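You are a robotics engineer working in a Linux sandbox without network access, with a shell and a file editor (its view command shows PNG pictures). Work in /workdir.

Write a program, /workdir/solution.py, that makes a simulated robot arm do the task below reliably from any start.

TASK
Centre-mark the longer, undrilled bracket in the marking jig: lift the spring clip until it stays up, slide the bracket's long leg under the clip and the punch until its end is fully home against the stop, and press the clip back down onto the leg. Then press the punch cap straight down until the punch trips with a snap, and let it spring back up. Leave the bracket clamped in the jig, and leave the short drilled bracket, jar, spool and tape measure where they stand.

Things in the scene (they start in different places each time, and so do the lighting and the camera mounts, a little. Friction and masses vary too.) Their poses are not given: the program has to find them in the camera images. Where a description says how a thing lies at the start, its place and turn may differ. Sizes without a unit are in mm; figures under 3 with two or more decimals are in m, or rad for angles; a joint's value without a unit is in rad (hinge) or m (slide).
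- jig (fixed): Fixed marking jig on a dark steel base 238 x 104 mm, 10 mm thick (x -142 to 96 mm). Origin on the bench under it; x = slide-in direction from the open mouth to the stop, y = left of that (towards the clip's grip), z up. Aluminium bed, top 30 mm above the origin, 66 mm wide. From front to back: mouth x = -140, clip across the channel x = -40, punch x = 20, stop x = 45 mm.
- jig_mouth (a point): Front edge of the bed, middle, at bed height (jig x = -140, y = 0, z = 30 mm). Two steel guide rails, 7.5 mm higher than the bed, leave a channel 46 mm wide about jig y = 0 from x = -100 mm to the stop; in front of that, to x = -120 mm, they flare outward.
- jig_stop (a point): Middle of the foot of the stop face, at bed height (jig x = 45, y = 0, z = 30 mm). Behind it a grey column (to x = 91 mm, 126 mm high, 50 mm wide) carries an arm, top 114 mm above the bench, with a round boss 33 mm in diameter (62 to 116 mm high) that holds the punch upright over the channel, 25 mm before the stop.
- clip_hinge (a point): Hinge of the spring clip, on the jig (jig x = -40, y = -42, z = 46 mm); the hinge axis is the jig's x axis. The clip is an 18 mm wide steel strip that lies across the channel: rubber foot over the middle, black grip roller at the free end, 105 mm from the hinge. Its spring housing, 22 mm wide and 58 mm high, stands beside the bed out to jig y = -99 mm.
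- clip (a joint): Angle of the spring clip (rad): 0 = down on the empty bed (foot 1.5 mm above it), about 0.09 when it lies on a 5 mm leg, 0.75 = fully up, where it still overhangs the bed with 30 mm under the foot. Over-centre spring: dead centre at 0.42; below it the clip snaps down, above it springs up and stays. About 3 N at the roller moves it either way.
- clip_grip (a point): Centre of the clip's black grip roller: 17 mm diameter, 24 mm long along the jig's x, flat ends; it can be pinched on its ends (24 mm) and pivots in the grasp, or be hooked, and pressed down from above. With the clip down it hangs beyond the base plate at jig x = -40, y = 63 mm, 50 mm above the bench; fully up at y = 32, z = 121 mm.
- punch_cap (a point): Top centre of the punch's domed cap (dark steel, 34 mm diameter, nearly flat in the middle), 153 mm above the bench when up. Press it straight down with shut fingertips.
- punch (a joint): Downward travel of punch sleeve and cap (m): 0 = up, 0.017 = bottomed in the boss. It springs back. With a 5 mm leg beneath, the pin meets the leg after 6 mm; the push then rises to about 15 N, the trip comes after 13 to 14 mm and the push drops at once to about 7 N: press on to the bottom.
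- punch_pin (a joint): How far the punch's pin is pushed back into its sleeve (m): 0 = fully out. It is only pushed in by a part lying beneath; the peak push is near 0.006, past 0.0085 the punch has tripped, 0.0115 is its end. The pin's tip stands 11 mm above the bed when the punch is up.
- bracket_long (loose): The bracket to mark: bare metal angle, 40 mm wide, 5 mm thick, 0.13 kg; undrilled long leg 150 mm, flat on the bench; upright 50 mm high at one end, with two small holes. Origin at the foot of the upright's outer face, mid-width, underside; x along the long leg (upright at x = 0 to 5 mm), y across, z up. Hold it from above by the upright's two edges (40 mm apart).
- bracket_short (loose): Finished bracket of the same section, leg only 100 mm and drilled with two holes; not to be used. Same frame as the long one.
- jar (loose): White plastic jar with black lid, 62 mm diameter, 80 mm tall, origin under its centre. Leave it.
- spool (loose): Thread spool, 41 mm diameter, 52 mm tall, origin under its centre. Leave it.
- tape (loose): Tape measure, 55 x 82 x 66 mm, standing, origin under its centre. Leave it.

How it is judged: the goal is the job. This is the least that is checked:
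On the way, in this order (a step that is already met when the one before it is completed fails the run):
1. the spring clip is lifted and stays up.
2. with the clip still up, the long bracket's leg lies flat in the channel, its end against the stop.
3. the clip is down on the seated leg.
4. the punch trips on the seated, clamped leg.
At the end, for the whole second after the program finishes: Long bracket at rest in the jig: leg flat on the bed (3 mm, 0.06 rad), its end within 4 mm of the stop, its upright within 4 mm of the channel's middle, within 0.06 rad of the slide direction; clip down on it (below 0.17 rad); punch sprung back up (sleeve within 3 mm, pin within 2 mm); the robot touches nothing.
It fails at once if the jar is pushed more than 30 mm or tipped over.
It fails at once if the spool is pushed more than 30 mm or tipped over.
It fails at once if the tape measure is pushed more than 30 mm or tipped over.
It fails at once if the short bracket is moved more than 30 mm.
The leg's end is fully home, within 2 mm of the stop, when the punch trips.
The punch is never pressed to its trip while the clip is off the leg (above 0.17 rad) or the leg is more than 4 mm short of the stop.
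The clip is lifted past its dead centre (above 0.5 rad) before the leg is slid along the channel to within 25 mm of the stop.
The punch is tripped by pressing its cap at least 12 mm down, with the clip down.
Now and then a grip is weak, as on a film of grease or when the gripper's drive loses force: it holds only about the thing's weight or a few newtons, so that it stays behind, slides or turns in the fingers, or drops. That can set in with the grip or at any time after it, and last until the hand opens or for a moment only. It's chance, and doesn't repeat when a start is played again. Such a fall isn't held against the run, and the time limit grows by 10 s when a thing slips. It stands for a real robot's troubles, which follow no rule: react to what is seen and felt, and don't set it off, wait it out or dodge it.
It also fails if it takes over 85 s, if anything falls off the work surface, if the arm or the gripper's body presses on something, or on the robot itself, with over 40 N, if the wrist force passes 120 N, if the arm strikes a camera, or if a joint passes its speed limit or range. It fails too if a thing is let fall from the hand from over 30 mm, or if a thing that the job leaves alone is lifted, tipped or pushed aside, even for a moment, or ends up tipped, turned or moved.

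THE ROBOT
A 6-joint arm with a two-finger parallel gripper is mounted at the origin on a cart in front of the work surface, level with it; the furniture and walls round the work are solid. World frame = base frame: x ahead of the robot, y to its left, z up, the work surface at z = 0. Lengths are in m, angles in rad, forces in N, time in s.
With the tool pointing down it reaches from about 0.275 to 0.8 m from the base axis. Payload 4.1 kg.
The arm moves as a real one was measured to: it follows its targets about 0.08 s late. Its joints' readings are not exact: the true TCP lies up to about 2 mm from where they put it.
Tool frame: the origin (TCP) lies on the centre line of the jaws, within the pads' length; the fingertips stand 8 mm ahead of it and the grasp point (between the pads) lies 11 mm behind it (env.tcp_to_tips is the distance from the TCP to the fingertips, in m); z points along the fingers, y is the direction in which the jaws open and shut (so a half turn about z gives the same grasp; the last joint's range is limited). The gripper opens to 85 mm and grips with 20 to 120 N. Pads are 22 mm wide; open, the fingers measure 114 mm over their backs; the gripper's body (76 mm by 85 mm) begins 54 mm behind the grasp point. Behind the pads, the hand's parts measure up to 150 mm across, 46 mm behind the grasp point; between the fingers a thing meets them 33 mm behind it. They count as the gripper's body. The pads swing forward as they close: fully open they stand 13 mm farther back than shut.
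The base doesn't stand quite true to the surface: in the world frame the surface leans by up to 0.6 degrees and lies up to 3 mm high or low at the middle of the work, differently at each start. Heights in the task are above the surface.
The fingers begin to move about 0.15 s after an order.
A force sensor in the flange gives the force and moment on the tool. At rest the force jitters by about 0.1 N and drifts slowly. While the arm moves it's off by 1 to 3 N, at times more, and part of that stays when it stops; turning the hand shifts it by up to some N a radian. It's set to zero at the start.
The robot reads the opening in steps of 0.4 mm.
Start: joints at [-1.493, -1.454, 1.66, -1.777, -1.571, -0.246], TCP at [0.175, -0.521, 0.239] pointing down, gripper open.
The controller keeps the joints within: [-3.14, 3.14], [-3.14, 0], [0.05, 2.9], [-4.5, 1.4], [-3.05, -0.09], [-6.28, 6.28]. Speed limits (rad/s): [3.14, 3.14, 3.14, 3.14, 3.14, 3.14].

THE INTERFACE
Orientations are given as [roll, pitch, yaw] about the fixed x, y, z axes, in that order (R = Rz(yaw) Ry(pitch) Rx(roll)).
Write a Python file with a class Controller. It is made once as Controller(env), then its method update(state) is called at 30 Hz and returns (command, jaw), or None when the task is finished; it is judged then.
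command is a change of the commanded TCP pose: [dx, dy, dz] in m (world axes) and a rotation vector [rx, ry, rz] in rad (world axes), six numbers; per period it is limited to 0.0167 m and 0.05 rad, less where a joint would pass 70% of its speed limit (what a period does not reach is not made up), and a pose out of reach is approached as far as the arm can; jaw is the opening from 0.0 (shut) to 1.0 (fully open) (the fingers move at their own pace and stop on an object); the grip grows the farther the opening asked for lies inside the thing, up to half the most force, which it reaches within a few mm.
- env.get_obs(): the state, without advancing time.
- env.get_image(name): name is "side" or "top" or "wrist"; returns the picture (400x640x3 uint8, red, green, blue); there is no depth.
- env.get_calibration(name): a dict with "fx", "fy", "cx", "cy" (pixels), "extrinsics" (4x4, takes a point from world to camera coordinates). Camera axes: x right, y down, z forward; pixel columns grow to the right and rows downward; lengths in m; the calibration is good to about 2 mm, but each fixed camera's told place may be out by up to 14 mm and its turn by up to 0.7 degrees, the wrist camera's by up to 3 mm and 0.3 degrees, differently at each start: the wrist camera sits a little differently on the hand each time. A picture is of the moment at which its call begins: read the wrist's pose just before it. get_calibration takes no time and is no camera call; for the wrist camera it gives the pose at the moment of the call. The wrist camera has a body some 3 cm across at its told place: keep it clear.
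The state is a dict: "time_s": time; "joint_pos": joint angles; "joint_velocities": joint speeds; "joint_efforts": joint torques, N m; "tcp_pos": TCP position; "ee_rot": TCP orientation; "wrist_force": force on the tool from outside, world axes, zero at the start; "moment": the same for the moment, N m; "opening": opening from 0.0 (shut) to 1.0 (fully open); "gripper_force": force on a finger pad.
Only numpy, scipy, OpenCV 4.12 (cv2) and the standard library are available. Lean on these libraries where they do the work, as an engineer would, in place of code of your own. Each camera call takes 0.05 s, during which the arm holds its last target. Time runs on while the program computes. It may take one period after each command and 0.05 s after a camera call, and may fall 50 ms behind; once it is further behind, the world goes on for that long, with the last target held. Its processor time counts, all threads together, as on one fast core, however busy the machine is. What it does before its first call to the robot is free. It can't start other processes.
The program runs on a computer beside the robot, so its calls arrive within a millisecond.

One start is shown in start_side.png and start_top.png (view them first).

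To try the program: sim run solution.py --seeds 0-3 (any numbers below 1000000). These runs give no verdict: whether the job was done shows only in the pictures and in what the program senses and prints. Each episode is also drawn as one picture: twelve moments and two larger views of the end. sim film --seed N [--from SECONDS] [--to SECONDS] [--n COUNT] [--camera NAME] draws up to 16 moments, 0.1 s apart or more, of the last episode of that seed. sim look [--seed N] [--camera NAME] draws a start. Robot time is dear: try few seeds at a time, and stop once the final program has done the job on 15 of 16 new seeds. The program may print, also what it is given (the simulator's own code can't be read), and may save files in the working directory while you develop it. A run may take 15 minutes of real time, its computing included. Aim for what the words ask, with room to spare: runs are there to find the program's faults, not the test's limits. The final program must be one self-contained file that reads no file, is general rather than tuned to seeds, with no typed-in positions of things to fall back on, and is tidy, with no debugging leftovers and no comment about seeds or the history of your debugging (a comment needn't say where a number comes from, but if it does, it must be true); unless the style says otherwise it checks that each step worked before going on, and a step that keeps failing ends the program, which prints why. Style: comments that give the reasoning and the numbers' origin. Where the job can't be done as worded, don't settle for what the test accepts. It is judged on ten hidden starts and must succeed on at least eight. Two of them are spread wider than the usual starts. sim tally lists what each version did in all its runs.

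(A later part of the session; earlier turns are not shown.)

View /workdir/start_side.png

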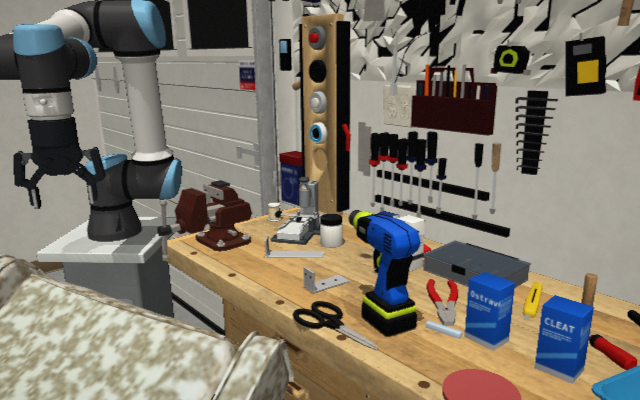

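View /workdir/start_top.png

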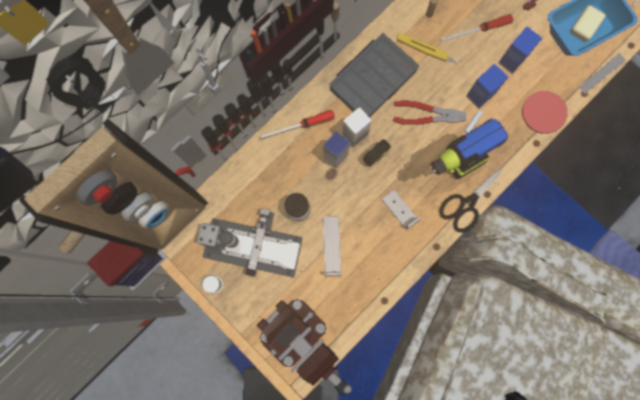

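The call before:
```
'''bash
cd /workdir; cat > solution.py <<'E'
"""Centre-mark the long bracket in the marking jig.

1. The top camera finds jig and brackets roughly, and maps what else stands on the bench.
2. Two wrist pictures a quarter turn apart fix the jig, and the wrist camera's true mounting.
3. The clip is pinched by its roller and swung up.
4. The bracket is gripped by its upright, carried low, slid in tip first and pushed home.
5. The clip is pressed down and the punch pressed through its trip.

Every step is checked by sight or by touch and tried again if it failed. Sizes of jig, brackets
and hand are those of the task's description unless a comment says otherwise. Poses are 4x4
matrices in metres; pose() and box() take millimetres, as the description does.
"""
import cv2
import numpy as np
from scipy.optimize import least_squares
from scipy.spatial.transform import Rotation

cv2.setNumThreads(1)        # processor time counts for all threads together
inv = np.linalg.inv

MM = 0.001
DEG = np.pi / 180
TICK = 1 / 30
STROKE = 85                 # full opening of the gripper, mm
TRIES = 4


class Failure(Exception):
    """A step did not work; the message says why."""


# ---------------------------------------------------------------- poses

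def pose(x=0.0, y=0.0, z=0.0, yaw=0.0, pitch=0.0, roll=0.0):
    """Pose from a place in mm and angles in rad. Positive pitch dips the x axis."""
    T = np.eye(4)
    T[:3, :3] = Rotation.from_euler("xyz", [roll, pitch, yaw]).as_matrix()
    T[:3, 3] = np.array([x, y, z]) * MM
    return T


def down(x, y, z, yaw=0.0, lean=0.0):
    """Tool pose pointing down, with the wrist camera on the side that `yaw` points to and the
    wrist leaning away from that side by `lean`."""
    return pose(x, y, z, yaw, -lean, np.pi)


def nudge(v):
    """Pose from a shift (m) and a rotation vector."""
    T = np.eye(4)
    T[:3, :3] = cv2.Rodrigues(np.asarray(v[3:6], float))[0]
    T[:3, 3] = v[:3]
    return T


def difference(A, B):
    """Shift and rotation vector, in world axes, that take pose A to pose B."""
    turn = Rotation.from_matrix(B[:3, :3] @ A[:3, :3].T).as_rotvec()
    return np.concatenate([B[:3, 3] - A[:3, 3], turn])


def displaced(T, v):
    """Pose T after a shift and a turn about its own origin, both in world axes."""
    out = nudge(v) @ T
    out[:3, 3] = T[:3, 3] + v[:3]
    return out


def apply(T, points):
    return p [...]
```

View /workdir/m.png

```text
0 60 0.51 0.03 [ 523. -222.    0.] 10 [-392. -142.    0.]
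1 60 0.49 0.03 [ 527. -269.    0.] 6 [-289.  209.    0.]
2 60 0.5 0.02 [ 613. -295.   -0.] 1 [-302.   26.    0.]
3 60 0.5 0.03 [ 542. -267.    0.] -13 [-468.   19.    0.]
4 60 0.51 0.03 [ 609. -263.    0.] 34 [-288.   24.    0.]
5 60 0.48 0.02 [ 542. -308.   -0.] 9 [-309.   87.    0.]
6 60 0.54 0.03 [ 477. -265.    0.] 25 [-382.  -71.    0.]
7 60 0.56 0.03 [ 515. -276.    0.] -13 [-204.   45.    0.]
8 60 0.57 0.02 [ 605. -323.   -0.] 20 [-231.  188.    0.]
9 60 0.53 0.02 [ 552. -363.    0.] 39 [-330.  146.    0.]
10 60 0.5 0.03 [ 436. -175.    0.] 32 [-384.  -79.   -0.]
11 60 0.56 0.03 [ 551. -346.    0.] 18 [-282.   12.    0.]
12 60 0.54 0.03 [ 524. -155.   -0.] -10 [-399. -104.   -0.]
13 60 0.53 0.02 [ 611. -334.    0.] 21 [-244.   61.    0.]
14 94 0.5 0.03 [ 632. -277.    0.] 22 [-341.  199.    0.]
15 60 0.48 0.03 [ 418. -196.    0.] 39 [-360.  -23.    0.]
16 60 0.46 0.02 [ 522. -297.    0.] 18 [-221.  106.    0.]
17 60 0.47 0.03 [ 593. -315.    0.] 12 [-188.  279.    0.]
18 60 0.54 0.03 [ 575. -398.   -0.] -3 [-215.   39.    0.]
19 60 0.55 0.03 [ 510. -230.   -0.] 31 [-444.  -74.   -0.]
20 60 0.56 0.03 [ 513. -289.    0.] -18 [-241.   64.    0.]
21 60 0.54 0.03 [ 478. -305.   -0.] -6 [-244.   40.    0.]
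22 60 0.48 0.03 [ 592. -362.    0.] 54 [-248.  122.    0.]
23 60 0.52 0.03 [ 491. -307.    0.] 31 [-430. -146.    0.]
24 60 0.53 0.03 [ 558. -326.    0.] -15 [-301.   36.    0.]
25 60 0.53 0.03 [ 541. -265.   -0.] 2 [-231.  104.    0.]
26 60 0.5 0.02 [ 419. -238.    0.] 33 [-329.   64.    0.]
27 60 0.49 0.03 [ 456. -201.    0.] -8 [-307.  -48.    0.]
28 60 0.49 0.02 [ 503. -265.    0.] 29 [-167.  242.    0.]
29 60 0.5 0.02 [ 583. -316.    0.] 31 [-246.   37.    0.]
30 60 0.47 0.02 [ 545. -371.    0.] 29 [-233.   69.    0.]
31 60 0.46 0.02 [ 546. -221.    0.] 54 [-468.  -19.    0.]
32 60 0.49 0.02 [ 522. -270.    0.] 17 [-346.  -94.    0.]
33 60 0.45 0.02 [ 500. -348.    0.] 24 [-248.   81.    0.]
34 60 0.44 0.02 [ 491. -247.    0.] 43 [-417.   22.    0.]
35 60 0.43 0.02 [ 515. -335.   -0.] -7 [-457.  -54.    0.]
36 60 0.43 0.02 [ 520. -341.    0.] 16 [-256.   58.    0.]
37 60 0.45 0.02 [ 499. -339.   -0.] 0 [-263.  106.    0.]
38 60 0.46 0.02 [ 558. -294.    0.] 53 [-468.    0.    0.]
39 60 0.47 0.02 [ 610. -396.   -0.] -9 [-277.   76.    0.]
40 60 0.45 0.02 [ 494. -308.    0.] -14 [-256. -173.    0.]
41 60 0.43 0.02 [ 473. -268.    0.] -17 [-242.   82.    0.]
42 60 0.45 0.02 [ 486. -335.    0.] 29 [-262.  129.    0.]
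43 60 0.47 0.03 [ 503. -316.    0.] 5 [-261.   62.    0.]
44 60 0.46 0.02 [ 504. -276.    0.] 6 [-250.  141.    0.]
45 60 0.46 0.02 [ 517. -237.    0.] 55 [-432.  102.    0.]
46 60 0.45 0.02 [ 592. -281.    0.] 27 [-376.   -6.    0.]
47 60 0.43 0.02 [ 608. -396.    0.] -13 [-253.  138.    0.]
```

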